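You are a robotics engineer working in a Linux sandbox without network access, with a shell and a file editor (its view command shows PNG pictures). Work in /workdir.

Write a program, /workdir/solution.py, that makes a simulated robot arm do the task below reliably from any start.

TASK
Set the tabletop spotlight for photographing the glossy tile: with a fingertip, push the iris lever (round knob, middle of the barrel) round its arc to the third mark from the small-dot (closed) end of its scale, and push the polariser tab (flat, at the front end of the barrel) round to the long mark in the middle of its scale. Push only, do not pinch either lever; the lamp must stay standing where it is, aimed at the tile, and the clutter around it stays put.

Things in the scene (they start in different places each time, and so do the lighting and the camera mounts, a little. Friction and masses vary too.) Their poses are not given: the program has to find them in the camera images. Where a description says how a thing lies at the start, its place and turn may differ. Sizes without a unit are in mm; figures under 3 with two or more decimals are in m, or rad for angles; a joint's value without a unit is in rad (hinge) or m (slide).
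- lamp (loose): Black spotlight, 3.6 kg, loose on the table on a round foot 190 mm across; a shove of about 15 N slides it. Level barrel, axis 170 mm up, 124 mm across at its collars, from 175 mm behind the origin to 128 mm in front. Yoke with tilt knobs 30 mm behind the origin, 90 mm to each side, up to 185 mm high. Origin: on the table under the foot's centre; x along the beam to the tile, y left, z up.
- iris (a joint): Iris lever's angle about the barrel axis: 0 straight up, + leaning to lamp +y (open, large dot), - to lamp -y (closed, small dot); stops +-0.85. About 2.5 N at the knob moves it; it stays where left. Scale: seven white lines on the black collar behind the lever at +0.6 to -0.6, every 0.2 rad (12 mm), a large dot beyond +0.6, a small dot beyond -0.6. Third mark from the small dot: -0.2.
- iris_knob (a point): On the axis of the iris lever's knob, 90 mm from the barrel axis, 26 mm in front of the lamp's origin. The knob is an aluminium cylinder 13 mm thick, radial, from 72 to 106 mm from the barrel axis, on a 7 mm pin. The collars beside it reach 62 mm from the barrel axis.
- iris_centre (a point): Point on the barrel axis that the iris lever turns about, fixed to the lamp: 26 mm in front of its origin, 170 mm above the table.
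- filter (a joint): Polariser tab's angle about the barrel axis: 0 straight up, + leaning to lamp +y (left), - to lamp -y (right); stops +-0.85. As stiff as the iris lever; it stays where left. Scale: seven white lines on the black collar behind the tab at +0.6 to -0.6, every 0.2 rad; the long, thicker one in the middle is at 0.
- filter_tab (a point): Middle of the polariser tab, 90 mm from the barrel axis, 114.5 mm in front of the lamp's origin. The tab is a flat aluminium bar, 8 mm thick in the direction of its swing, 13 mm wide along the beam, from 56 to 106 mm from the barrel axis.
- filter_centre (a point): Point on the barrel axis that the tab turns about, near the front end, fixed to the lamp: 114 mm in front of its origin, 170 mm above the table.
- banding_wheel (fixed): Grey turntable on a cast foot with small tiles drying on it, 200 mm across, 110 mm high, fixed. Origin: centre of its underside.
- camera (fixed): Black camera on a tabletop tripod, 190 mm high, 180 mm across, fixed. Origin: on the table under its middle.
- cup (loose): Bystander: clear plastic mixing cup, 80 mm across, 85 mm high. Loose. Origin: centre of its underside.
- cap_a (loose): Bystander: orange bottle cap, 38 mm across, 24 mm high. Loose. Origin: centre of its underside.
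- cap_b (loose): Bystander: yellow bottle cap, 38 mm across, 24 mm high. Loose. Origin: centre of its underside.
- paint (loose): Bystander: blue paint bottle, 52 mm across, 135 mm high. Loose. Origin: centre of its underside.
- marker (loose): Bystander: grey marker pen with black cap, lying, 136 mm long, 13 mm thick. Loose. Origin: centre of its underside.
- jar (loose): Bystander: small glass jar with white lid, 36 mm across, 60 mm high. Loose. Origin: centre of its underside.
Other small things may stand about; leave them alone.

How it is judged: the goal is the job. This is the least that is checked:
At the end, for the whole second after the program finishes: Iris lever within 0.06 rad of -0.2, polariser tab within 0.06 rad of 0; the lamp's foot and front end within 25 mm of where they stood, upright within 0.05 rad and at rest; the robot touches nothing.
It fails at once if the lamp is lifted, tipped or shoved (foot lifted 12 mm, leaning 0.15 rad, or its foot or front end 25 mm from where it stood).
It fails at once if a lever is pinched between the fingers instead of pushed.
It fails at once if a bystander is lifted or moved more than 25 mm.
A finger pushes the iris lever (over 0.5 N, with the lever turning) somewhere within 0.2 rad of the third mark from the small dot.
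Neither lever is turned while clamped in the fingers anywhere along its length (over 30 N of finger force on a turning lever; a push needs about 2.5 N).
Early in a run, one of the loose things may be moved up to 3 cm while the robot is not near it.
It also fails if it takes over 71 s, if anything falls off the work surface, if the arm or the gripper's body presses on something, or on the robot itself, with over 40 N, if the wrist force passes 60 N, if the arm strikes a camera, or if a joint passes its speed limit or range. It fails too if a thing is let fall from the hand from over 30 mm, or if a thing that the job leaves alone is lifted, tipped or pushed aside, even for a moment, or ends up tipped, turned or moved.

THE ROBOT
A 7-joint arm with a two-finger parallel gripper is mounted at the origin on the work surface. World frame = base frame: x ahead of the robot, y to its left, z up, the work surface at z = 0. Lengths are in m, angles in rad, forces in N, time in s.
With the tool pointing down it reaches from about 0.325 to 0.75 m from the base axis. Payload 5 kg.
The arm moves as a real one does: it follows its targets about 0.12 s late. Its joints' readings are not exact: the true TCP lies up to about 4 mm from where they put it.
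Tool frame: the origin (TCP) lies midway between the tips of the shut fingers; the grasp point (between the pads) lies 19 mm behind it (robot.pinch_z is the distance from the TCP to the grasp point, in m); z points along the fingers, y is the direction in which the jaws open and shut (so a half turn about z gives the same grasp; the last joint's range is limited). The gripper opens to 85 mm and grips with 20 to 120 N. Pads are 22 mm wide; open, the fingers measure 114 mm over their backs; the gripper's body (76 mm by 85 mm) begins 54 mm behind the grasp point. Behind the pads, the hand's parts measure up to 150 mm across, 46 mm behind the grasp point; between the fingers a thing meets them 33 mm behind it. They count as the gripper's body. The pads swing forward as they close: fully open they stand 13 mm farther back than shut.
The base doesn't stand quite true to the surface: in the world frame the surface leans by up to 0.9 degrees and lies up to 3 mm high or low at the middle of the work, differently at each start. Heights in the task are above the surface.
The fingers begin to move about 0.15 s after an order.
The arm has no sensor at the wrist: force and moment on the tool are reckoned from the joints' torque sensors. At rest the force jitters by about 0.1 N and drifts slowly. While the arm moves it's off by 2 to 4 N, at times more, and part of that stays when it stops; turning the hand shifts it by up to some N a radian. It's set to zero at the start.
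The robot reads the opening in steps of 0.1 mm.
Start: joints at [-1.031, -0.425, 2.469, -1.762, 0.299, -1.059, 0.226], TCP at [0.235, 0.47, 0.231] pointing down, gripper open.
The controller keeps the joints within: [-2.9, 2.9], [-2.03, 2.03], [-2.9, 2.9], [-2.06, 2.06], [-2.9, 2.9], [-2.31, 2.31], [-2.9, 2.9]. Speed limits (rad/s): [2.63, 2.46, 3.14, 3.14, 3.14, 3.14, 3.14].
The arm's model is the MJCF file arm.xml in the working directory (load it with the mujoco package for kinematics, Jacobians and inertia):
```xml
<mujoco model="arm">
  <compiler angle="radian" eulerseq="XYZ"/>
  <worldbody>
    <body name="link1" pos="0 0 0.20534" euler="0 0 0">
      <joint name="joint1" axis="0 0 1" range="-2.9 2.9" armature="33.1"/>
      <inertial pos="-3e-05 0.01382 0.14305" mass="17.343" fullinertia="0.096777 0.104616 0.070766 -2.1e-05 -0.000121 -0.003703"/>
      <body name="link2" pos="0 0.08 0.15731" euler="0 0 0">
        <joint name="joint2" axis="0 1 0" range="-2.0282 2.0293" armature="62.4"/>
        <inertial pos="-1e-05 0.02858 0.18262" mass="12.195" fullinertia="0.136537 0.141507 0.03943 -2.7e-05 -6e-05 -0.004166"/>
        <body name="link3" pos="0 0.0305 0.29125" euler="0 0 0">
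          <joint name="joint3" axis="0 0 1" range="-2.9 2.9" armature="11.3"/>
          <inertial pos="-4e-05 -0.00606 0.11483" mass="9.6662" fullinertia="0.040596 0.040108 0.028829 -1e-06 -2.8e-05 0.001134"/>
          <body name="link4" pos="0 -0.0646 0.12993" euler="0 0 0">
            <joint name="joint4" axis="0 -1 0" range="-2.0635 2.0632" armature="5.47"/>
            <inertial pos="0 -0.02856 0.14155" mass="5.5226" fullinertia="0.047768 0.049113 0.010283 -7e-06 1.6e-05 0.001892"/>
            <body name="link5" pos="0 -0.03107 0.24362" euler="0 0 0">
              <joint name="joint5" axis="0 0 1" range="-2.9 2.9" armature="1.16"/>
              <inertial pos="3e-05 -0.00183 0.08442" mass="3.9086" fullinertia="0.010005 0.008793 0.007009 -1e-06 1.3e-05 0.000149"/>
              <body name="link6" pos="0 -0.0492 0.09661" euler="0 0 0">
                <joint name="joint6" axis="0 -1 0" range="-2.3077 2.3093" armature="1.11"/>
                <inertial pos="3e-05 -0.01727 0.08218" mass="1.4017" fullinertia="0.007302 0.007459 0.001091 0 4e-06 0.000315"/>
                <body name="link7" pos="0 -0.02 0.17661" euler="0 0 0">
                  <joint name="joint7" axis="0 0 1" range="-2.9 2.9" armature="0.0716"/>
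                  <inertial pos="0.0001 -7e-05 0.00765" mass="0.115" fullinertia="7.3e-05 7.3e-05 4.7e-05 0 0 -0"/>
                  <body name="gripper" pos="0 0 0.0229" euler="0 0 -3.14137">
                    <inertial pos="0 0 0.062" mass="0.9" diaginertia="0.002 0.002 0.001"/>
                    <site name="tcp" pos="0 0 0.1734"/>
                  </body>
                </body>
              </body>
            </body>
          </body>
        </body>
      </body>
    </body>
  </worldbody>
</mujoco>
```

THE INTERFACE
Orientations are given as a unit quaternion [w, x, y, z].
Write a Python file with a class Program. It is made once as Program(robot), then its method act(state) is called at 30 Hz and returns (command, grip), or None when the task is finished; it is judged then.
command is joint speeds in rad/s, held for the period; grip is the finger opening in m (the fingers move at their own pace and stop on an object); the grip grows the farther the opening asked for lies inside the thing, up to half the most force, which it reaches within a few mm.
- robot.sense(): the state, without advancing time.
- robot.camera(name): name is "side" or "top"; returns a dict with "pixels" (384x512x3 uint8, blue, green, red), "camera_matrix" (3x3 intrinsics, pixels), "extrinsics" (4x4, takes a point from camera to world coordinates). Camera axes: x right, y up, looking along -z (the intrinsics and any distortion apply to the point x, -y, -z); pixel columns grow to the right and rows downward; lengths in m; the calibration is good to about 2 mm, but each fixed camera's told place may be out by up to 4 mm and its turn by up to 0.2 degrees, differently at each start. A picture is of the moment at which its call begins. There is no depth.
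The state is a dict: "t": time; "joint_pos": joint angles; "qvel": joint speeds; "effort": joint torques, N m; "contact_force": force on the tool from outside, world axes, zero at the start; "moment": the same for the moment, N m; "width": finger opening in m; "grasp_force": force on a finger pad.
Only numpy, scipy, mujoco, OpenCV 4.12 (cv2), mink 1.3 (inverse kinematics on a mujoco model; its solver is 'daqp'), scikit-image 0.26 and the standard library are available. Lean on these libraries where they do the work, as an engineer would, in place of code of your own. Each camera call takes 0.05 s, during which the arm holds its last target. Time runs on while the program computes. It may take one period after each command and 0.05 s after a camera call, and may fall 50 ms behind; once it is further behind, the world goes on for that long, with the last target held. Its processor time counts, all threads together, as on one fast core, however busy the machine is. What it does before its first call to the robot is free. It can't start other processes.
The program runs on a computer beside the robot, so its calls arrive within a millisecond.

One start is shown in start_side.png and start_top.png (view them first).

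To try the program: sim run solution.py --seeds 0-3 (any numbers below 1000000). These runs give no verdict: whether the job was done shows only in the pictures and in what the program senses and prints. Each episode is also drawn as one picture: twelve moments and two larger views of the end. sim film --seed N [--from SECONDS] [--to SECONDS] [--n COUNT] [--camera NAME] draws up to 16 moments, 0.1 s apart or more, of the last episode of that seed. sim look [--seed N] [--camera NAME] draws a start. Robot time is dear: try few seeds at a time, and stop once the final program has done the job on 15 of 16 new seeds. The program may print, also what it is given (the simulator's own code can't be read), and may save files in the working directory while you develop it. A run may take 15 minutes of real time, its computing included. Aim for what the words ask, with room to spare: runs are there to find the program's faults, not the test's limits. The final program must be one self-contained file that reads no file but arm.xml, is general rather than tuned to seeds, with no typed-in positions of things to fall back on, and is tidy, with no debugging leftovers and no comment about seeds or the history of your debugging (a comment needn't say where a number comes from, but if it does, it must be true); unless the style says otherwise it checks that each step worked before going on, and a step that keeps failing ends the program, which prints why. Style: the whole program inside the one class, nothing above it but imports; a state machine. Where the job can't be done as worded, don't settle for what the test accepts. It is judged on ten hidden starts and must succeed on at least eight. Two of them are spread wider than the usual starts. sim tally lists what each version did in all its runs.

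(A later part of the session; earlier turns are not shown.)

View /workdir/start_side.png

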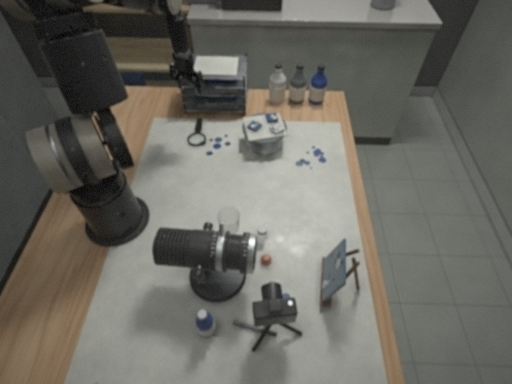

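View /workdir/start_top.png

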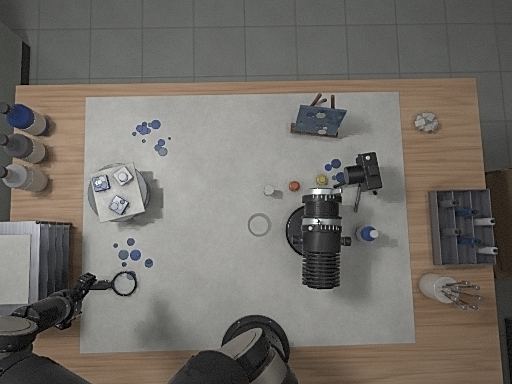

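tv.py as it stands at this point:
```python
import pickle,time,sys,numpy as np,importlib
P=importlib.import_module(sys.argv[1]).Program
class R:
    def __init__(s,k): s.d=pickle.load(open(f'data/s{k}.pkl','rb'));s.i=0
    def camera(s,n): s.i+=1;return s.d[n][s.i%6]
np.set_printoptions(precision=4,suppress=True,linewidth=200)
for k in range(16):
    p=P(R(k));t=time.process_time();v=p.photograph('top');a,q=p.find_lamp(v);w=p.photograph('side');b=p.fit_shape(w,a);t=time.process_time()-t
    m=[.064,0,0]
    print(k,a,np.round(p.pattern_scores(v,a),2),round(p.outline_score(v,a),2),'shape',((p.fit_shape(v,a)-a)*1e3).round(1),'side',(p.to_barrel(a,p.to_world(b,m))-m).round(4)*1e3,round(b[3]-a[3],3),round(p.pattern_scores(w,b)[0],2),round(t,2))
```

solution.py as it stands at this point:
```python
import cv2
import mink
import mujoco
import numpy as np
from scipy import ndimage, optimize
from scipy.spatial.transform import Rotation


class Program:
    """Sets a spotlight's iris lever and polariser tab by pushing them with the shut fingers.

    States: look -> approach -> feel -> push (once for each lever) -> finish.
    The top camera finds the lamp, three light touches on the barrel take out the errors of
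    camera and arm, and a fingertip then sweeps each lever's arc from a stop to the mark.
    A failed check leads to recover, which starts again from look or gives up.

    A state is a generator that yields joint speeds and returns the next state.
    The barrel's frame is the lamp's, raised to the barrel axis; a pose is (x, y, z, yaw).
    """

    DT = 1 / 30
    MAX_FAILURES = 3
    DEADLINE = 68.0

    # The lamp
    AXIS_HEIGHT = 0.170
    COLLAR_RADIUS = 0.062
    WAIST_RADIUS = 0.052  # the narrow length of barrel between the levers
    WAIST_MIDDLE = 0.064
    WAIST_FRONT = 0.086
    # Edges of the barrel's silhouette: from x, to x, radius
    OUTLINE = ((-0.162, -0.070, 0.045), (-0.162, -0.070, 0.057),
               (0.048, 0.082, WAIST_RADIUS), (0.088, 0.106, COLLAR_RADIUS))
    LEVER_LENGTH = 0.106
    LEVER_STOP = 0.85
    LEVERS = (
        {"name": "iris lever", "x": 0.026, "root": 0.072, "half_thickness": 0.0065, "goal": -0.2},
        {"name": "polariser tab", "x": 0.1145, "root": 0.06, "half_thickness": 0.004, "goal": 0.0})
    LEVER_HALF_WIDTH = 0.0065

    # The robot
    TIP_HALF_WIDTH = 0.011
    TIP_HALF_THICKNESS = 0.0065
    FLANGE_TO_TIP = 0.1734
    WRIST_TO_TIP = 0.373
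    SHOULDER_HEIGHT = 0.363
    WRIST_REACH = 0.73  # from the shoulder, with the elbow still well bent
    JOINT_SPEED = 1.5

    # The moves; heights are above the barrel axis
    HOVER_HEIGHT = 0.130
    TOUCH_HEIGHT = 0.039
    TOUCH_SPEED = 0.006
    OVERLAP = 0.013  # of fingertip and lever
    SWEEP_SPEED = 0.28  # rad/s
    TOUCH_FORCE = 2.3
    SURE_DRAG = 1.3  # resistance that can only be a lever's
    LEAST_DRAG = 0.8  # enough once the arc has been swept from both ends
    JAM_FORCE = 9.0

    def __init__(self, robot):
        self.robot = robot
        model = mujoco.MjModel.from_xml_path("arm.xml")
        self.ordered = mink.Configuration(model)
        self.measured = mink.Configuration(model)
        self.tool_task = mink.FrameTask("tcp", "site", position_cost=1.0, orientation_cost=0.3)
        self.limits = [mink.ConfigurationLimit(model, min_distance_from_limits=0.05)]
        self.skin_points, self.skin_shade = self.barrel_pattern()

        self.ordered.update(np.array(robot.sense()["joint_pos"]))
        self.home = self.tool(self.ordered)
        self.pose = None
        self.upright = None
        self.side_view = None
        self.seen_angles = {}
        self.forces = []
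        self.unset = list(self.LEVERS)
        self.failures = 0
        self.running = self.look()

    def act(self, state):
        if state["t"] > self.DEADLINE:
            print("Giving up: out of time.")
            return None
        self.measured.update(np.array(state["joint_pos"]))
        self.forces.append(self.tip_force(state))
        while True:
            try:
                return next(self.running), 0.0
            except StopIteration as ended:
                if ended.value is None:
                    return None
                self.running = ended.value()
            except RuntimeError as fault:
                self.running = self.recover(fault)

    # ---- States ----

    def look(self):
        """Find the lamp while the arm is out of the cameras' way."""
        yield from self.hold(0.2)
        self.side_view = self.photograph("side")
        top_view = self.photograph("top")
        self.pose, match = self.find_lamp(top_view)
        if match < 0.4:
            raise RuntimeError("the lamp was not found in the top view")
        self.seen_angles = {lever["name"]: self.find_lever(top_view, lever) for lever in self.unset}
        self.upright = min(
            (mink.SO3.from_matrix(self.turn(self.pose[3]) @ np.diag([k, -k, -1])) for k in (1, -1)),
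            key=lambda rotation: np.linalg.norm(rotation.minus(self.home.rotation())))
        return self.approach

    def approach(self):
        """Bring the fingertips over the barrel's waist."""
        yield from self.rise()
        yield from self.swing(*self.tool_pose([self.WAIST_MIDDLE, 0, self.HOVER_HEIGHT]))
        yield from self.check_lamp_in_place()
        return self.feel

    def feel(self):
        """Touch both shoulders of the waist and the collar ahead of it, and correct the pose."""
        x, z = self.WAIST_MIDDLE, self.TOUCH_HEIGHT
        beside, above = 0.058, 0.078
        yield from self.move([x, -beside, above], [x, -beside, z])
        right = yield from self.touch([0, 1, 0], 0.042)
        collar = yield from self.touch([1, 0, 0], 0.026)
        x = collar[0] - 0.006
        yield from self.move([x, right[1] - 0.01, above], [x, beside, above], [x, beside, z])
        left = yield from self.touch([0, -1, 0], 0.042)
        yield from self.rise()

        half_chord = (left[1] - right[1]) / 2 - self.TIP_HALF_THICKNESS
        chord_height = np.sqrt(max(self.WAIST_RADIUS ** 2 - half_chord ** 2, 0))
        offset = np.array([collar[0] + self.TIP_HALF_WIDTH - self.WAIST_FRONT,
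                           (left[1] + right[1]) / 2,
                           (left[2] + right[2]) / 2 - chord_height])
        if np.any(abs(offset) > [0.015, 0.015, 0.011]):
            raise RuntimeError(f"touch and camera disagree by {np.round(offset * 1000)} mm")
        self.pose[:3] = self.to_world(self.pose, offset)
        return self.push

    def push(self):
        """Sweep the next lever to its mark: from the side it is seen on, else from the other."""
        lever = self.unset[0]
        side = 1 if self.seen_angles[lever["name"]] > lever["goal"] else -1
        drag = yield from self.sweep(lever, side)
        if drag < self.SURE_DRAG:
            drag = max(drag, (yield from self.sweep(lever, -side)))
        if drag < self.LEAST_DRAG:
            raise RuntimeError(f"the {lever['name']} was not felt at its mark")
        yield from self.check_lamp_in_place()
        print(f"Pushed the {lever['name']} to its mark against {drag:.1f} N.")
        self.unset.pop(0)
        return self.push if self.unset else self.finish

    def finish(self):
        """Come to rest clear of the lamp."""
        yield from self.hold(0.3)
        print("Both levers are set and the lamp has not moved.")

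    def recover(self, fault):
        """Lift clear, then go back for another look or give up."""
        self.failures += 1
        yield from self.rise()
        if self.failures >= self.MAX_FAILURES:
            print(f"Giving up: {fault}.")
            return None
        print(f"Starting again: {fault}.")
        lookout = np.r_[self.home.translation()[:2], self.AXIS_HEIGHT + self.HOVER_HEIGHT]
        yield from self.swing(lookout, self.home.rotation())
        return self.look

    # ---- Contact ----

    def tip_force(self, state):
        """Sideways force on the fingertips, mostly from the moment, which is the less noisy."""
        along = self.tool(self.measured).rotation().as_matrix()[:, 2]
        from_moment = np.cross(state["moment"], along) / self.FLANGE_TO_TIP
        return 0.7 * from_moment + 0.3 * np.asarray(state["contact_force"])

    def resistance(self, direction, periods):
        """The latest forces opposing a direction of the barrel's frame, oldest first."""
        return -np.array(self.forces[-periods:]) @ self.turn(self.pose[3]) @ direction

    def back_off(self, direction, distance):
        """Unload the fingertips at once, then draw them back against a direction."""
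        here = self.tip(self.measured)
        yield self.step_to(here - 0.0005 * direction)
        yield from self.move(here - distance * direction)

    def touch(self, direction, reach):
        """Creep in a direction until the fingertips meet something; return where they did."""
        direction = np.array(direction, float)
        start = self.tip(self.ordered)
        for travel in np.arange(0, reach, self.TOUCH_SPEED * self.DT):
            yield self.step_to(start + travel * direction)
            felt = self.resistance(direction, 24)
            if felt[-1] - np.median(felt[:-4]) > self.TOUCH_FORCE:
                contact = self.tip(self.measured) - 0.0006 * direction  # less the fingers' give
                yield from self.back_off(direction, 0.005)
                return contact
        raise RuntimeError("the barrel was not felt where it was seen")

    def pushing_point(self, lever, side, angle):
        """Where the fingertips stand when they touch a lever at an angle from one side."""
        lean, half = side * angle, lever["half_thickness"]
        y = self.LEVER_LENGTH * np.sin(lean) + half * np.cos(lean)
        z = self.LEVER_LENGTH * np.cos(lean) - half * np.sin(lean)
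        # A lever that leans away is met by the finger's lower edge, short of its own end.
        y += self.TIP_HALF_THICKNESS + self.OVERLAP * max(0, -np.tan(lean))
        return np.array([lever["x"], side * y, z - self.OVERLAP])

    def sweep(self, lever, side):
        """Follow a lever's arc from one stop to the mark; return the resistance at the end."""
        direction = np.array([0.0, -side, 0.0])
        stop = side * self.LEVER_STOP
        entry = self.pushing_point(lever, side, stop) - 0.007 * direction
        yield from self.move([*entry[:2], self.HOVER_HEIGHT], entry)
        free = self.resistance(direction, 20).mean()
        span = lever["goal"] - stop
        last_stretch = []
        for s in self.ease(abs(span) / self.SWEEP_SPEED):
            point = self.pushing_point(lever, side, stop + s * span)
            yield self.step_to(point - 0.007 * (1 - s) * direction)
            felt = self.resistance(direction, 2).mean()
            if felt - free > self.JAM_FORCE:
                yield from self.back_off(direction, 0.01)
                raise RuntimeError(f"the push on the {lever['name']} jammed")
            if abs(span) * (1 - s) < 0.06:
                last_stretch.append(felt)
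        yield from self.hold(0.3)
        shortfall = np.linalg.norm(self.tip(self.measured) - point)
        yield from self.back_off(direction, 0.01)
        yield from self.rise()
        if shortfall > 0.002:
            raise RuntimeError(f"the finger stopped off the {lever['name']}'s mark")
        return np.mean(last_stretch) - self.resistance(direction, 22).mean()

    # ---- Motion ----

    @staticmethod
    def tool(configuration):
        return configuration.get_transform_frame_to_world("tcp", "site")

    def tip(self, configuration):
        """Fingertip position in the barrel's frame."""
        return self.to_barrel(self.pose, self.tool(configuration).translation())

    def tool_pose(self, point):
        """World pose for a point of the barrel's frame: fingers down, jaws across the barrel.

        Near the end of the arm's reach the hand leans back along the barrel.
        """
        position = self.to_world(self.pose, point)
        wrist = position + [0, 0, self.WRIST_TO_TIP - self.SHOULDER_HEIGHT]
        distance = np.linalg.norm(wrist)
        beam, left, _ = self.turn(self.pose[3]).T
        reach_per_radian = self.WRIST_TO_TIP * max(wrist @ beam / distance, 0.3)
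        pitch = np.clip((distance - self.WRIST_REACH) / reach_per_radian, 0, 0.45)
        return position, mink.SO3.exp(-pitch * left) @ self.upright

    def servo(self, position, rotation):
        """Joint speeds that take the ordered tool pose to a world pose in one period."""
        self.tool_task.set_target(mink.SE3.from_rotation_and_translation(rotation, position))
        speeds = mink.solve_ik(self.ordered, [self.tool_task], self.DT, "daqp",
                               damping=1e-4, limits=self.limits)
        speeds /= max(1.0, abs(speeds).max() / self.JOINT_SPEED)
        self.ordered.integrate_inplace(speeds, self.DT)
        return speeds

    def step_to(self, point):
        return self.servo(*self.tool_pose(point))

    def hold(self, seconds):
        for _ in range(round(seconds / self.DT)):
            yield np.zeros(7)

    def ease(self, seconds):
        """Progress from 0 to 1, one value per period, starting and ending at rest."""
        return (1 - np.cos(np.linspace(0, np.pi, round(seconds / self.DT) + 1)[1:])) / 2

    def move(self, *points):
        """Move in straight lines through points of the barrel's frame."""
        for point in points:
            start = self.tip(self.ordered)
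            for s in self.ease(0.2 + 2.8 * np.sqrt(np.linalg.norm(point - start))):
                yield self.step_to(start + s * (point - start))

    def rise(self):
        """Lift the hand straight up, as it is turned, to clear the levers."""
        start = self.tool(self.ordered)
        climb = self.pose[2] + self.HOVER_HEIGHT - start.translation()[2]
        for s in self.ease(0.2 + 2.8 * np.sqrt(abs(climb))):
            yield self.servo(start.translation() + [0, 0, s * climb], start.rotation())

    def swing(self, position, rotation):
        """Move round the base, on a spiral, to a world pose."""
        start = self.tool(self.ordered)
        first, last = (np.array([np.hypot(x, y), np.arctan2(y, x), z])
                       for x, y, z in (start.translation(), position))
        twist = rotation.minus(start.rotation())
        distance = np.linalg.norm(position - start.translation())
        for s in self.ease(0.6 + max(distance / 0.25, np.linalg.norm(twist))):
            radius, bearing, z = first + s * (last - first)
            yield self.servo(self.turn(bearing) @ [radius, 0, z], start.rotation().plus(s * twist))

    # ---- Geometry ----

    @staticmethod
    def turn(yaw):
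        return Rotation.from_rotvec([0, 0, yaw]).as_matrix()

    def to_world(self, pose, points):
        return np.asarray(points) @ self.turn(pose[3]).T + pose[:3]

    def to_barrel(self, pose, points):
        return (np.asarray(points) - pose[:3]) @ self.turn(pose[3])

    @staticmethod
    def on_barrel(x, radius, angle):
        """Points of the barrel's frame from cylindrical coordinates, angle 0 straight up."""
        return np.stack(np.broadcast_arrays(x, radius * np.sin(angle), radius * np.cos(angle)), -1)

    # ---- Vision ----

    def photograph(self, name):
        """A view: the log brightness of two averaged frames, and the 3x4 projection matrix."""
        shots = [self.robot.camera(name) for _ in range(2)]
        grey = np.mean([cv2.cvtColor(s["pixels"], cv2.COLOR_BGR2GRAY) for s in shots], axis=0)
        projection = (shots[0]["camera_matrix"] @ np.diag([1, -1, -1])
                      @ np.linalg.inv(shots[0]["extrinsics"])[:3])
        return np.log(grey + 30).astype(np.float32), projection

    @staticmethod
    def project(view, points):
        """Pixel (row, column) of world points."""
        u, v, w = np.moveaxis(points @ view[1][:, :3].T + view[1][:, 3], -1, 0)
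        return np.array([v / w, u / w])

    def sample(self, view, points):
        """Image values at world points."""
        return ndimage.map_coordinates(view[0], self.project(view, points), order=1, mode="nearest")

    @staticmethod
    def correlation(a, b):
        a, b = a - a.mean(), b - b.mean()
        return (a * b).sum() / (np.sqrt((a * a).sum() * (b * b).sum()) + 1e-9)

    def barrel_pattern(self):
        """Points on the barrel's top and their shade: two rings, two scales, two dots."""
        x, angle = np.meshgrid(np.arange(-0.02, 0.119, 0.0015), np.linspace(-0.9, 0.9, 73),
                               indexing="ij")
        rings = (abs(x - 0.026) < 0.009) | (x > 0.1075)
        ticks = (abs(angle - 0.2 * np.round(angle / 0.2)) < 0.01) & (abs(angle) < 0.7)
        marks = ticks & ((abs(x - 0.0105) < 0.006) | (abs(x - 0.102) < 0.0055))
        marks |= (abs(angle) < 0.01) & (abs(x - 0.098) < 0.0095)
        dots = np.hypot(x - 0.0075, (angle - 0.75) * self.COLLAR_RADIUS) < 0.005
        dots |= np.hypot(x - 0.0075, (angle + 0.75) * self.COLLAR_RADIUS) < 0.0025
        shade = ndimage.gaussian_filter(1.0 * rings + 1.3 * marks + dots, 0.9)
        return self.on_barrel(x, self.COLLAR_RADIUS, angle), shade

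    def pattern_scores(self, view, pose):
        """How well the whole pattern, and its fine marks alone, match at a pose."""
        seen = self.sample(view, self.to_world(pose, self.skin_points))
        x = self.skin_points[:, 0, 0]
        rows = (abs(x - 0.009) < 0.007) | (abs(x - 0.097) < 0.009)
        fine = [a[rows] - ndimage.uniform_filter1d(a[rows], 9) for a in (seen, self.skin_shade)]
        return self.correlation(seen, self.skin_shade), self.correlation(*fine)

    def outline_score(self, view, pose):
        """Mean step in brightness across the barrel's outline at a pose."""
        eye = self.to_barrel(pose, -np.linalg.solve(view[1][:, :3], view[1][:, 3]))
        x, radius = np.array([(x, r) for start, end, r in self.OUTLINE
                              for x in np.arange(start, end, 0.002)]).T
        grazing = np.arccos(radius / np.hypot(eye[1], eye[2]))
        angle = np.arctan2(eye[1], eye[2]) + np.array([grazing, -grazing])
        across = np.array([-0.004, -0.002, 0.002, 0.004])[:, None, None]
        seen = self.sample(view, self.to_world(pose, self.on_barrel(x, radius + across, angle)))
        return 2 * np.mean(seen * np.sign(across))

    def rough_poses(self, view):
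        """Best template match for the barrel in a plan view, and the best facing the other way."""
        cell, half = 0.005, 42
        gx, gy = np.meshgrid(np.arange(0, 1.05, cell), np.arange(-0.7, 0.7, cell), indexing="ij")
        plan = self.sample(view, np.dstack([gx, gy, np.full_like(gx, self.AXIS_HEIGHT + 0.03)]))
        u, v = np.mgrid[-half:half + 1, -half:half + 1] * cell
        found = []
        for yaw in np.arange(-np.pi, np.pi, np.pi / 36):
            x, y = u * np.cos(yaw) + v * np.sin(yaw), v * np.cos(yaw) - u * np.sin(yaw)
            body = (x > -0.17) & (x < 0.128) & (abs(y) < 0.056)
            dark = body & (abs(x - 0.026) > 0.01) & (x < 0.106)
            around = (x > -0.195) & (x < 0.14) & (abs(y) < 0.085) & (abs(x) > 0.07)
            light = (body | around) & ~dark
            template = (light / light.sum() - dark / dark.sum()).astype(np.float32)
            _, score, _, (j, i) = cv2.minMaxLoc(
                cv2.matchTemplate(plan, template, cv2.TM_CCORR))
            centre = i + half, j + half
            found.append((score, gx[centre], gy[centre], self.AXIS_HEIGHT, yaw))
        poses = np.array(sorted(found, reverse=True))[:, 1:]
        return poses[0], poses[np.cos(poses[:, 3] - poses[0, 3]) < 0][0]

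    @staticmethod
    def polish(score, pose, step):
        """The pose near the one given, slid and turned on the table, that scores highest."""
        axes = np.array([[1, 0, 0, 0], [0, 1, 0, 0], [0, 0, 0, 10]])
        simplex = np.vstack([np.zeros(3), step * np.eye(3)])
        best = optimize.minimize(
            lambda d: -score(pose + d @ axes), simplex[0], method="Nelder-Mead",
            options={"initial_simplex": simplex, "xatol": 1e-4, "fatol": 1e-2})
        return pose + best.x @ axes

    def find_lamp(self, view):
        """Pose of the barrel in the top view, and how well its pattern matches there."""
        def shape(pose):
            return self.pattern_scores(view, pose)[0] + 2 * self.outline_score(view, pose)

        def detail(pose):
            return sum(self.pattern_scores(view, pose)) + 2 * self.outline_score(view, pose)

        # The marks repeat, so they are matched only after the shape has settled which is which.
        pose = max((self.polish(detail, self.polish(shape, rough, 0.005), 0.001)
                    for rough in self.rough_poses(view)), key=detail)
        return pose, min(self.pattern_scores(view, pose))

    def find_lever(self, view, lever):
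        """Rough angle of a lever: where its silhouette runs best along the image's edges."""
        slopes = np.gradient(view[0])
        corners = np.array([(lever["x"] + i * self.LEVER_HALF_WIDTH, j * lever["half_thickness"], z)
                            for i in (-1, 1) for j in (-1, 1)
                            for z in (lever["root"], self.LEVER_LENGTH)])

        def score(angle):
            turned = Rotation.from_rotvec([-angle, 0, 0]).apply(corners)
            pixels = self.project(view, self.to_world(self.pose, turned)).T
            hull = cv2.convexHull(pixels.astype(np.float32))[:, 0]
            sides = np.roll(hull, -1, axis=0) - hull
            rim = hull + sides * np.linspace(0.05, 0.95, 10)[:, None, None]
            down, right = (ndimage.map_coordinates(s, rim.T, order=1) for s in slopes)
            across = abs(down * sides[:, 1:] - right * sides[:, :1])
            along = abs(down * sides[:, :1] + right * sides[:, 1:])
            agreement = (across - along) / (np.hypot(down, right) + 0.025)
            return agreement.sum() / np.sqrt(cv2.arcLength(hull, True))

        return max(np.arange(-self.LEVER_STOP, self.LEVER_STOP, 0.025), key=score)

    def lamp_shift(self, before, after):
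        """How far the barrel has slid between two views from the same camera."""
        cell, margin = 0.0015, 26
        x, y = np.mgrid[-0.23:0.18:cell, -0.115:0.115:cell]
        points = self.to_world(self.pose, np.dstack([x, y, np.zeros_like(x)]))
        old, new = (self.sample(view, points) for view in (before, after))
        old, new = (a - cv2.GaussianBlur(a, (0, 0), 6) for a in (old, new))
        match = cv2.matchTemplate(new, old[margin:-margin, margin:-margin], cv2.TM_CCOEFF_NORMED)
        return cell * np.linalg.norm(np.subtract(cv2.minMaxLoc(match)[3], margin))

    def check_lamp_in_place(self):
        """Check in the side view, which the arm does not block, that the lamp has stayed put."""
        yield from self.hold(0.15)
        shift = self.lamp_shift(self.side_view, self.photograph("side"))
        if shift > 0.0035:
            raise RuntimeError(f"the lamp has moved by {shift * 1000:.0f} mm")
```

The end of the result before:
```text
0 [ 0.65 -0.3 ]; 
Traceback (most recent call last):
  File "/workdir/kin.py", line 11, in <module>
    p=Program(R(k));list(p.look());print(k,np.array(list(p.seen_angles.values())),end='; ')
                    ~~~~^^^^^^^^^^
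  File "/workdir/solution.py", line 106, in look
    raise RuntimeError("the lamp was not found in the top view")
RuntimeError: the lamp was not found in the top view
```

```bash
cd /workdir; cat > tv.py <<'E'
import pickle,time,sys,glob,numpy as np
from solution import Program as P
class R:
    def __init__(s,k): s.d=pickle.load(open(f'data/s{k}.pkl','rb'));s.i=2
    def camera(s,n): s.i+=1;return s.d[n][s.i%6]
    def sense(s): return dict(joint_pos=np.zeros(7))
np.set_printoptions(precision=3,suppress=True,linewidth=200)
for k in range(16):
    p=P(R(k));v=p.photograph('top');a,q=p.find_lamp(v);r=p.rough_poses(v)[0]
    print(k,a,np.round(p.pattern_scores(v,a),2),p.to_barrel(a,r[:3]),round(r[3]-a[3],2))
E
python3 tv.py
```

```text
0 [ 0.613 -0.072  0.17  -0.87 ] [0.78 0.85] [ 0.    -0.004  0.   ] -0.0
1 [0.424 0.204 0.17  0.247] [0.65 0.16] [0.002 0.001 0.   ] 0.01
2 [ 0.467 -0.015  0.17   0.06 ] [0.66 0.79] [ 0.002 -0.001  0.   ] 0.03
3 [ 0.481 -0.089  0.17  -0.292] [0.7  0.83] [0.004 0.    0.   ] 0.03
4 [ 0.542  0.003  0.17  -0.38 ] [0.8  0.86] [ 0.004 -0.002  0.   ] -0.06
5 [ 0.527  0.078  0.17  -0.198] [0.75 0.82] [ 0.003 -0.003  0.   ] 0.02
6 [ 0.5   -0.043  0.17  -0.109] [0.79 0.87] [0.    0.003 0.   ] 0.02
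7 [ 0.505  0.1    0.17  -0.247] [0.76 0.85] [ 0.001 -0.005  0.   ] -0.01
8 [ 0.424  0.058  0.17  -0.007] [0.84 0.87] [0.001 0.002 0.   ] 0.01
9 [ 0.542 -0.053  0.17   0.253] [0.7  0.81] [0.004 0.002 0.   ] 0.01
10 [ 0.547 -0.078  0.17  -0.318] [0.79 0.86] [ 0.004 -0.001  0.   ] -0.03
11 [ 0.514  0.015  0.17  -0.867] [0.71 0.85] [ 0.001 -0.006  0.   ] -0.01
12 [ 0.38   0.2    0.17  -0.553] [0.83 0.87] [-0.  0.  0.] 0.03
13 [ 0.539  0.093  0.17  -0.214] [0.72 0.85] [ 0.001 -0.003  0.   ] 0.04
14 [ 0.528 -0.032  0.17   0.326] [0.75 0.83] [0.003 0.001 0.   ] -0.06
15 [ 0.515  0.082  0.17  -0.412] [0.76 0.89] [ 0.003 -0.006  0.   ] -0.02
```

```bash
cd /workdir; python3 - <<'E'
s=open('solution.py').read()
old=s[s.index("        # The marks repeat"):s.index("        return pose, min(")]
s=s.replace(old,'''        starts = [np.r_[self.to_world(rough, [0, y, 0]), rough[3] + yaw]
                  for rough in self.rough_poses(view)
                  for y, yaw in ((0, 0), (0.008, 0), (-0.008, 0), (0, 0.07), (0, -0.07))]
        # The marks repeat, so they are matched only after the shape has settled which is which.
        pose = max((self.polish(detail, self.polish(shape, start, 0.005), 0.001)
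                    for start in starts), key=detail)
''')
open('solution.py','w').write(s)
E
cat >> tv.py <<'E'
    import cv2
    rg=np.random.default_rng(k);E=[]
    for _ in range(8):
        c=p.project(v,a[:3])[::-1];M=cv2.getRotationMatrix2D(tuple(c),rg.uniform(-20,20),1);M[:,2]+=rg.uniform(-12,12,2)
        t=time.process_time();b,q=p.find_lamp((cv2.warpAffine(v[0],M,(512,384),flags=2,borderMode=1),v[1]));t=time.process_time()-t
        m=[.1,0,.062];E.append((q,np.linalg.norm(M@np.r_[p.project(v,p.to_world(a,m))[::-1],1]-p.project(v,p.to_world(b,m))[::-1])))
    print('     min match %.2f max px err %.2f  t %.2f'%(np.min(E,0)[0],np.max(E,0)[1],t))
E
python3 tv.py; python3 kin.py
```

```text
0 [ 0.613 -0.072  0.17  -0.87 ] [0.78 0.85] [ 0.    -0.004  0.   ] -0.0
     min match 0.76 max px err 0.17  t 0.88
1 [0.421 0.211 0.17  0.299] [0.67 0.87] [ 0.002 -0.007  0.   ] -0.04
     min match 0.66 max px err 0.15  t 0.83
2 [ 0.467 -0.015  0.17   0.06 ] [0.66 0.79] [ 0.002 -0.001  0.   ] 0.03
     min match 0.66 max px err 0.23  t 0.85
3 [ 0.481 -0.089  0.17  -0.292] [0.7  0.83] [0.004 0.    0.   ] 0.03
     min match 0.70 max px err 0.14  t 0.93
4 [ 0.542  0.003  0.17  -0.38 ] [0.8  0.86] [ 0.004 -0.002  0.   ] -0.06
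     min match 0.79 max px err 0.10  t 0.79
5 [ 0.527  0.078  0.17  -0.198] [0.75 0.82] [ 0.003 -0.002  0.   ] 0.02
     min match 0.74 max px err 0.12  t 0.78
6 [ 0.5   -0.043  0.17  -0.108] [0.79 0.87] [0.    0.003 0.   ] 0.02
     min match 0.79 max px err 0.07  t 0.85
7 [ 0.506  0.1    0.17  -0.247] [0.76 0.85] [ 0.001 -0.005  0.   ] -0.01
     min match 0.75 max px err 0.16  t 0.97
8 [ 0.424  0.058  0.17  -0.007] [0.84 0.87] [0.001 0.002 0.   ] 0.01
     min match 0.84 max px err 0.10  t 0.67
9 [ 0.542 -0.053  0.17   0.253] [0.7  0.81] [0.004 0.002 0.   ] 0.01
     min match 0.66 max px err 0.14  t 0.82
10 [ 0.547 -0.078  0.17  -0.318] [0.79 0.87] [ 0.004 -0.001  0.   ] -0.03
     min match 0.78 max px err 0.09  t 0.78
11 [ 0.514  0.015  0.17  -0.868] [0.71 0.85] [ 0.001 -0.006  0.   ] -0.01
     min match 0.71 max px err 0.11  t 0.82
12 [ 0.38   0.2    0.17  -0.553] [0.83 0.87] [-0.  0.  0.] 0.03
     min match 0.81 max px err 0.14  t 0.67
13 [ 0.539  0.093  0.17  -0.214] [0.72 0.85] [ 0.001 -0.003  0.   ] 0.04
     min match 0.71 max px err 0.11  t 0.79
14 [ 0.528 -0.032  0.17   0.327] [0.75 0.83] [0.003 0.001 0.   ] -0.06
     min match 0.75 max px err 0.14  t 0.84
15 [ 0.515  0.082  0.17  -0.412] [0.76 0.89] [ 0.003 -0.006  0.   ] -0.02
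     min match 0.74 max px err 0.17  t 0.79
0 [ 0.65 -0.3 ]; 1 [ 0.25 -0.52]; 2 [-0.07 -0.27]; 3 [ 0.63 -0.55]; 4 [ 0.45 -0.47]; 5 [ 0.13 -0.5 ]; 6 [ 0.75 -0.37]; 7 [0.28 0.35]; 8 [ 0.2  -0.47]; 9 [ 0.55 -0.3 ]; 10 [-0.5  -0.52]; 11 [ 0.2 -0.3]; 12 [ 0.33 -0.6 ]; 13 [-0.25  0.48]; 14 [ 0.48 -0.47]; 15 [ 0.48 -0.7 ]; 
(0.5, 0, 0) 0 27 err 0.1 tilt 0.0 v 0.64 [-2.49 -0.74  2.18 -1.76  0.23 -1.4  -0.08] [-0.97 -0.33  2.47 -1.21  0.51 -1.06  0.28]
(0.613, -0.072, -0.87) 0 27 err 1.7 tilt 0.17 v 1.5 [-2.85 -0.85  2.4  -1.76  0.1  -1.57 -2.39] [-0.97 -0.33  2.85 -0.77  0.3  -1.06  0.28]
(0.63, 0, 0) 0 27 err 1.4 tilt 0.24 v 1.5 [-2.63 -0.96  2.39 -1.76  0.23 -1.58 -0.04] [-0.97 -0.33  2.49 -0.76  0.54 -1.06  0.28]
(0.66, 0, 0.8) 0 27 err 0.2 tilt 0.45 v 1.5 [-2.75 -0.91  2.4  -1.76  0.23 -1.53 -0.83] [-0.97 -0.33  2.75 -0.76  0.64 -1.06  0.28]
(0.6, -0.25, -0.4) 0 28 err 18.5 tilt 0.32 v 1.5 [-2.85 -1.14  1.99 -1.76  0.23 -1.62 -0.29] [-0.97 -0.33  2.47 -0.71  0.97 -1.06  0.28]
(0.6, 0.25, -0.5) 0 26 err 1.7 tilt 0.38 v 1.5 [-2.41 -0.87  2.4  -1.76 -0.04 -1.5  -2.18] [-0.97 -0.33  2.85 -0.8   0.3  -1.06  0.28]
(0.35, 0, 0) 0 26 err 10.4 tilt 0.0 v 1.5 [-1.16 -0.42  0.26 -2.01 -0.12 -1.31 -0.01] [ 0.06  0.34  2.47 -1.58  0.3  -0.99  0.48]
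(0.35, 0, 0.9) 3 62 err 59.9 tilt 0.21 v 1.5 [-2.22 -0.42  2.29 -2.01 -0.15 -1.57 -0.32] [-0.97  0.42  2.85 -1.61  0.3  -0.98  0.47]
(0.33, 0.2, -0.6) 3 60 err 34.6 tilt 0.14 v 1.47 [-1.93 -0.42  2.4  -2.01 -0.12 -1.3  -1.7 ] [-0.97  0.2   2.85 -1.62  0.3  -0.94  0.45]
(0.38, -0.28, -1.3) 2 68 err 9.9 tilt 0.04 v 1.5 [-2.85 -1.23  1.36 -1.91  0.18 -1.81 -2.85] [-0.97 -0.27  2.53 -1.45  1.25 -0.96  0.28]
(0.38, -0.28, 0.4) 0 27 err 0.7 tilt 0.0 v 1.5 [-2.83 -1.07  1.47 -2.01  0.19 -1.58 -1.51] [-0.97 -0.19  2.47 -1.17  1.03 -0.93  0.28]
(0.45, 0.3, 1.3) 0 25 err 0.1 tilt 0.1 v 0.88 [-1.94 -0.87  2.4  -1.85  0.15 -1.47 -0.54] [-0.97 -0.23  2.64 -0.99  0.39 -1.01  0.28]
```

```bash
cd /workdir; python3 - <<'E'
s=open('solution.py').read()
def rep(a,b,new):
    global s
    i=s.index(a);s=s[:i]+new+s[s.index(b,i):]
rep("    def swing","    # ---- Geometry",'''    def joints_for(self, position, rotation):
        """Joint angles for a world pose, with the elbow up and the roll joints near mid-range."""
        trial = mink.Configuration(self.ordered.model)
        trial.update(np.array([np.arctan2(position[1], position[0]), 0.5, 0, -1.3, 0, -1.3, 0]))
        self.tool_task.set_target(mink.SE3.from_rotation_and_translation(rotation, position))
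        for _ in range(200):
            change = mink.solve_ik(trial, [self.tool_task], 1.0, "daqp",
                                   damping=1e-2, limits=self.limits)
            trial.integrate_inplace(change, 1.0)
            if np.linalg.norm(self.tool_task.compute_error(trial)) < 1e-4:
                return trial.q
        raise RuntimeError("the lamp is out of reach")

    def swing(self, joints):
        """Move to joint angles, all joints together."""
        start = self.ordered.q
        for s in self.ease(0.6 + abs(joints - start).max() / self.SWING_SPEED):
            yield self.drive((start + s * (joints - start) - self.ordered.q) / self.DT)

''')
rep("    def servo","    def step_to",'''    def drive(self, speeds):
        """Limit joint speeds and keep track of where they send the arm."""
        speeds = speeds / max(1.0, abs(speeds).max() / self.JOINT_SPEED)
        self.ordered.integrate_inplace(speeds, self.DT)
        return speeds

    def servo(self, position, rotation):
        """Joint speeds that take the ordered tool pose to a world pose in one period."""
        self.tool_task.set_target(mink.SE3.from_rotation_and_translation(rotation, position))
        return self.drive(mink.solve_ik(self.ordered, [self.tool_task], self.DT, "daqp",
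                                        damping=1e-4, limits=self.limits))

''')
rep("        self.upright = min(","        return self.approach","")
rep("        lookout = np","        return self.look","        yield from self.swing(self.lookout)\n")
rep("        return position, mink.SO3","\n\n",'''        flip = np.copysign(1, beam @ position)  # of two equal turns, the one nearer mid-range
        upright = mink.SO3.from_matrix(np.column_stack([flip * beam, -flip * left, -up]))
        return position, mink.SO3.exp(-pitch * left) @ upright''')
s=s.replace("beam, left, _ =","beam, left, up =").replace("        self.upright = None\n","").replace("self.home = self.tool(self.ordered)","self.lookout = None")
s=s.replace('''        yield from self.rise()
        yield from self.swing(*self.tool_pose([self.WAIST_MIDDLE, 0, self.HOVER_HEIGHT]))
''','''        hover = self.tool_pose([self.WAIST_MIDDLE, 0, self.HOVER_HEIGHT])
        yield from self.swing(self.joints_for(*hover))
''').replace('''        yield from self.hold(0.2)
''','''        yield from self.rise()
        yield from self.hold(0.2)
        self.lookout = self.ordered.q
''').replace("climb = self.pose[2] +","climb = self.AXIS_HEIGHT +").replace("    JOINT_SPEED = 1.5\n","    JOINT_SPEED = 1.5\n    SWING_SPEED = 0.8\n").replace("HOVER_HEIGHT = 0.130","HOVER_HEIGHT = 0.135").replace("limits=0.05","limits=0.04").replace("REACH = 0.73 ","REACH = 0.725 ")
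open('solution.py','w').write(s)
k=open('kin.py').read().replace("range(16)","range(0)").replace("    def servo","""    def swing(s,j):
        Z=[]
        for v in super().swing(j): Z.append(s.tool(s.ordered).translation()[2]);yield v
        import sys;print('z',np.round(Z[::12],2),round(min(Z),3),file=sys.__stdout__)
    def servo""")
open('kin.py','w').write(k)
E
python3 kin.py
cat > dev.txt <<'E'


Base = Program
import pickle
class Program(Base):
    """Development harness: logs, then measures each lever from its far side and photographs the end."""
    def __init__(s, r):
        super().__init__(r); s.log=[]; s.name=None
    def act(s, st):
        s.t=st['t']; c=super().act(st)
        if s.pose is not None:
            s.name=s.name or '%d_%d'%(s.pose[0]*1e3,s.pose[1]*1e3)
            R=s.turn(s.pose[3]); s.log.append(np.r_[st['t'],s.tip(s.measured),s.tip(s.ordered),s.forces[-1]@R,st['moment']@R,st['joint_pos'],st['contact_force']@R])
        if c is None: np.save(f'data/log_{s.name}.npy',s.log); print('log',s.name)
        return c
    def find_lamp(s,v):
        p,q=super().find_lamp(v); s.v0=v; s.p0=p.copy(); print('pose',p.round(4),round(q,2)); return p,q
    def lamp_shift(s,a,b):
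        d=super().lamp_shift(a,b)
        if d: print('shift',d)
        return d
    def touch(s,d,r):
        c=yield from super().touch(d,r); f=s.resistance(np.array(d),40); print(' touch',d,(c*1e3).round(1),'peak %.1f'%(f.max()-np.median(f)))
        if d[0] and GROOVE:
            b=yield from super().touch([-1,0,0],.035); print(' groove %.1f'%((c-b)[0]*1e3+22))
        return c
    def feel(s):
        n=yield from super().feel(); print('offset',(s.to_barrel(s.p0,s.pose[:3])*1e3).round(1)); return n
    def sweep(s,l,k):
        d=yield from super().sweep(l,k); print(' sweep',k,'%.2f t=%.1f'%(d,s.t)); return d
    def finish(s):
        if BACK:
            s.TOUCH_FORCE=1.2; s.TOUCH_SPEED=.003
            for l,k in zip(s.LEVERS,(-1,1)):
                p=s.pushing_point(l,k,l['goal']); e=p+[0,k*.007,0]
                yield from s.move([*e[:2],.13],e); yield from s.hold(.5)
                c=yield from Base.touch(s,[0,-k,0],.014); print(' far-side error rad %.3f'%((c[1]-k*.0003-p[1])/.1)); yield from s.rise()
        yield from s.swing(s.lookout); yield from s.hold(.3)
        v0,p0=s.v0,s.p0; v=s.photograph('top'); p,_=Base.find_lamp(s,v); print('lamp moved',((p-p0)*1e3).round(1))
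        pickle.dump((v0,v,p,s.side_view,s.photograph('side')),open(f'data/end_{s.name}.pkl','wb'))
E
(cat solution.py dev.txt; echo "GROOVE=1;BACK=1") > dev.py
```

```text

z [0.31 0.33 0.38 0.45 0.47 0.43 0.37 0.33 0.31] 0.305
(0.5, 0, 0) 0 27 err 0.1 tilt 0.0 v 1.04 [-1.03 -0.42 -0.01 -1.76 -0.08 -1.56 -0.04] [ 0.28  0.73  2.47 -0.89  0.3  -1.06  0.3 ]
z [0.31 0.34 0.41 0.5  0.53 0.47 0.39 0.33 0.31] 0.305
(0.613, -0.072, -0.87) 0 27 err 4.0 tilt 0.2 v 1.5 [-1.03 -0.42 -0.02 -1.76 -0.2  -1.83  0.23] [ 0.13  0.98  2.47 -0.32  0.3  -1.06  1.  ]
z [0.31 0.34 0.42 0.51 0.53 0.46 0.38 0.32 0.31] 0.305
(0.63, 0, 0) 0 27 err 2.9 tilt 0.26 v 1.5 [-1.03 -0.42  0.16 -1.76 -0.29 -1.81 -0.01] [ 0.16  0.93  2.47 -0.4   0.3  -1.06  0.29]
z [0.31 0.34 0.43 0.51 0.52 0.45 0.36 0.31] 0.305
(0.66, 0, 0.8) 0 27 err 0.6 tilt 0.45 v 1.5 [-1.03 -0.42  0.21 -1.76 -0.31 -1.75 -0.8 ] [ 0.12  0.91  2.47 -0.51  0.3  -1.06  0.28]
z [0.31 0.34 0.42 0.51 0.53 0.47 0.38 0.32 0.31] 0.305
(0.6, -0.25, -0.4) 0 27 err 3.0 tilt 0.31 v 1.5 [-1.03 -0.42  0.17 -1.76 -0.29 -1.75 -0.01] [-0.23  0.93  2.47 -0.41  0.3  -1.06  0.29]
z [0.31 0.34 0.41 0.5  0.53 0.48 0.39 0.33 0.31] 0.305
(0.6, 0.25, -0.5) 0 27 err 4.2 tilt 0.41 v 1.5 [-1.03 -0.42 -0.12 -1.76 -0.29 -1.74  0.23] [ 0.74  1.    2.47 -0.31  0.3  -1.06  1.21]
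z [0.31 0.32 0.35 0.39 0.41 0.4  0.36 0.33 0.31 0.31] 0.305
(0.35, 0, 0) 0 28 err 0.1 tilt 0.0 v 1.06 [-1.03 -0.42 -0.13 -1.88  0.01 -1.33 -0.14] [ 0.43  0.45  2.47 -1.44  0.3  -1.01  0.39]
z [0.31 0.32 0.35 0.39 0.4  0.38 0.35 0.32 0.31] 0.305
(0.35, 0, 0.9) 0 27 err 0.2 tilt 0.0 v 1.1 [-1.03 -0.42 -0.41 -2.02 -0.   -1.37 -0.86] [ 0.82  0.56  2.47 -1.3   0.3  -0.96  0.28]
z [0.31 0.32 0.35 0.39 0.42 0.41 0.37 0.33 0.31 0.31] 0.305
(0.33, 0.2, -0.6) 0 28 err 0.0 tilt 0.0 v 1.07 [-1.03 -0.42 -0.37 -1.87  0.07 -1.35  0.23] [ 0.85  0.5   2.47 -1.38  0.3  -0.98  1.23]
z [0.31 0.33 0.37 0.43 0.45 0.43 0.38 0.33 0.31 0.31] 0.305
(0.38, -0.28, -1.3) 0 28 err 0.0 tilt 0.0 v 1.05 [-1.03 -0.42 -0.16 -1.76  0.03 -1.44  0.23] [-0.38  0.64  2.47 -1.14  0.3  -1.06  0.85]
z [0.31 0.33 0.37 0.42 0.43 0.4  0.35 0.32 0.31] 0.305
(0.38, -0.28, 0.4) 0 27 err 0.1 tilt 0.0 v 1.03 [-1.03 -0.42  0.07 -1.86 -0.16 -1.54 -0.85] [-0.38  0.67  2.47 -1.    0.3  -1.03  0.28]
z [0.31 0.33 0.4  0.46 0.47 0.43 0.36 0.32 0.31] 0.305
(0.45, 0.3, 1.3) 0 27 err 0.2 tilt 0.13 v 1.03 [-1.03 -0.42  0.1  -1.76 -0.23 -1.64 -0.57] [ 0.81  0.86  2.47 -0.78  0.3  -1.06  0.28]
```

```bash
cd /workdir; sed -i 's/REACH = 0.725 /REACH = 0.715 /' solution.py; (cat solution.py dev.txt; echo "GROOVE=1;BACK=1") > dev.py; sim run dev.py --seeds 0-3
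cat > ends.py <<'E'
import pickle,glob,os,sys,cv2,numpy as np
from solution import Program
p=Program.__new__(Program);T=[]
for f in sorted(glob.glob('data/end_*.pkl'),key=os.path.getmtime)[-int(sys.argv[1]):]:
    v0,v,a,_,_=pickle.load(open(f,'rb'))
    c=p.project(v,p.to_world(a,[.075,0,.08]))[::-1].astype(int)-30
    im=cv2.cvtColor(cv2.resize((np.exp(v[0])-30)[c[1]:c[1]+60,c[0]:c[0]+60]*1.15,None,fx=8,fy=8,interpolation=2).clip(0,255).astype('u1'),8)
    for l in p.LEVERS:
        for d,col in((0,(0,0,255)),(.06,(0,200,0)),(-.06,(0,200,0))):
            q=p.project(v,p.to_world(a,p.on_barrel(l['x'],.105,l['goal']+d)))[::-1]
            cv2.circle(im,tuple(((q-c+.5)*8).round().astype(int)),2,col,-1)
    cv2.putText(im,f[9:-4],(5,15),0,.5,(0,0,255));T.append(im)
while len(T)%4:T.append(T[0]*0)
cv2.imwrite('y.png',np.vstack([np.hstack(T[i:i+4]) for i in range(0,len(T),4)]))
E
python3 ends.py 4
```

View /workdir/y.png

```text
seed 0: ran (65.84 s, 1.71 s of it while the program computed)
  peaks (forces smoothed over 0.04 s; joint_speed as a share of its limit): {'wrist_N': 23.97, 'joint_speed': 0.48}
  printed:
    pose [ 0.6132 -0.0723  0.17   -0.8698] 0.78
     touch [0, 1, 0] [ 64.1 -55.2  38.9] peak 1.9
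    Starting again: the barrel was not felt where it was seen.
    pose [ 0.6132 -0.0722  0.17   -0.8697] 0.78
     touch [0, 1, 0] [ 64.1 -47.3  38.9] peak 4.6
     touch [1, 0, 0] [ 71.7 -51.7  38.8] peak 4.0
     groove 41.0
     touch [0, -1, 0] [65.8 49.8 38.8] peak 2.3
    offset [-3.3  1.2  8.3]
     sweep 1 2.79 t=44.8
    Pushed the iris lever to its mark against 2.8 N.
     sweep -1 2.70 t=51.8
    Pushed the polariser tab to its mark against 2.7 N.
     far-side error rad -0.058
     far-side error rad 0.073
    lamp moved [ 0.3 -0.2  0.  -1.3]
    log 613_-72
seed 1: stopped at 46.58 s: the force at the wrist passed 60 N (46.58 s, 0.7 s of it while the program computed)
  peaks (forces smoothed over 0.04 s; joint_speed as a share of its limit): {'wrist_N': 60.44, 'joint_speed': 0.33}
  printed:
    pose [0.4208 0.2105 0.17   0.2986] 0.64
     touch [0, 1, 0] [ 64.2 -48.1  39.1] peak 3.8
     touch [1, 0, 0] [ 75.1 -52.6  39.2] peak 3.2
     groove 41.0
     touch [0, -1, 0] [69.3 37.  39.1] peak 4.1
    offset [ 0.1 -5.5  1.6]
     sweep -1 0.33 t=29.9
     sweep 1 2.71 t=37.4
    Pushed the iris lever to its mark against 2.7 N.
     sweep -1 2.40 t=44.5
    Pushed the polariser tab to its mark against 2.4 N.
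seed 2: stopped at 39.17 s: the force at the wrist passed 60 N (39.17 s, 0.68 s of it while the program computed)
  peaks (forces smoothed over 0.04 s; joint_speed as a share of its limit): {'wrist_N': 60.37, 'joint_speed': 0.33}
  printed:
    pose [ 0.4675 -0.0145  0.17    0.0599] 0.66
     touch [0, 1, 0] [ 63.9 -40.2  38.8] peak 4.0
     touch [1, 0, 0] [ 69.1 -44.7  38.6] peak 3.9
     groove 41.0
     touch [0, -1, 0] [62.9 43.9 38.7] peak 4.4
    offset [-5.9  1.8  0.8]
     sweep 1 2.30 t=29.9
    Pushed the iris lever to its mark against 2.3 N.
     sweep -1 2.36 t=37.0
    Pushed the polariser tab to its mark against 2.4 N.
seed 3: stopped at 44.58 s: the force at the wrist passed 60 N (44.58 s, 0.64 s of it while the program computed)
  peaks (forces smoothed over 0.04 s; joint_speed as a share of its limit): {'wrist_N': 60.75, 'joint_speed': 0.33}
  printed:
    pose [ 0.4809 -0.0892  0.17   -0.2914] 0.7
     touch [0, 1, 0] [ 64.2 -35.9  39.1] peak 3.7
     touch [1, 0, 0] [ 73.2 -40.4  39.2] peak 5.3
     groove 41.1
     touch [0, -1, 0] [67.4 43.  39.1] peak 4.3
    offset [-1.8  3.6 -1.1]
     sweep 1 2.65 t=31.6
    Pushed the iris lever to its mark against 2.6 N.
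     sweep -1 2.77 t=38.6
    Pushed the polariser tab to its mark against 2.8 N.
     far-side error rad -0.097
seed 0 drawn, picture: /workdir/pics/film_21_0.png
seed 1 drawn, picture: /workdir/pics/film_21_1.png
seed 2 drawn, picture: /workdir/pics/film_21_2.png
seed 3 drawn, picture: /workdir/pics/film_21_3.png
4 run
```

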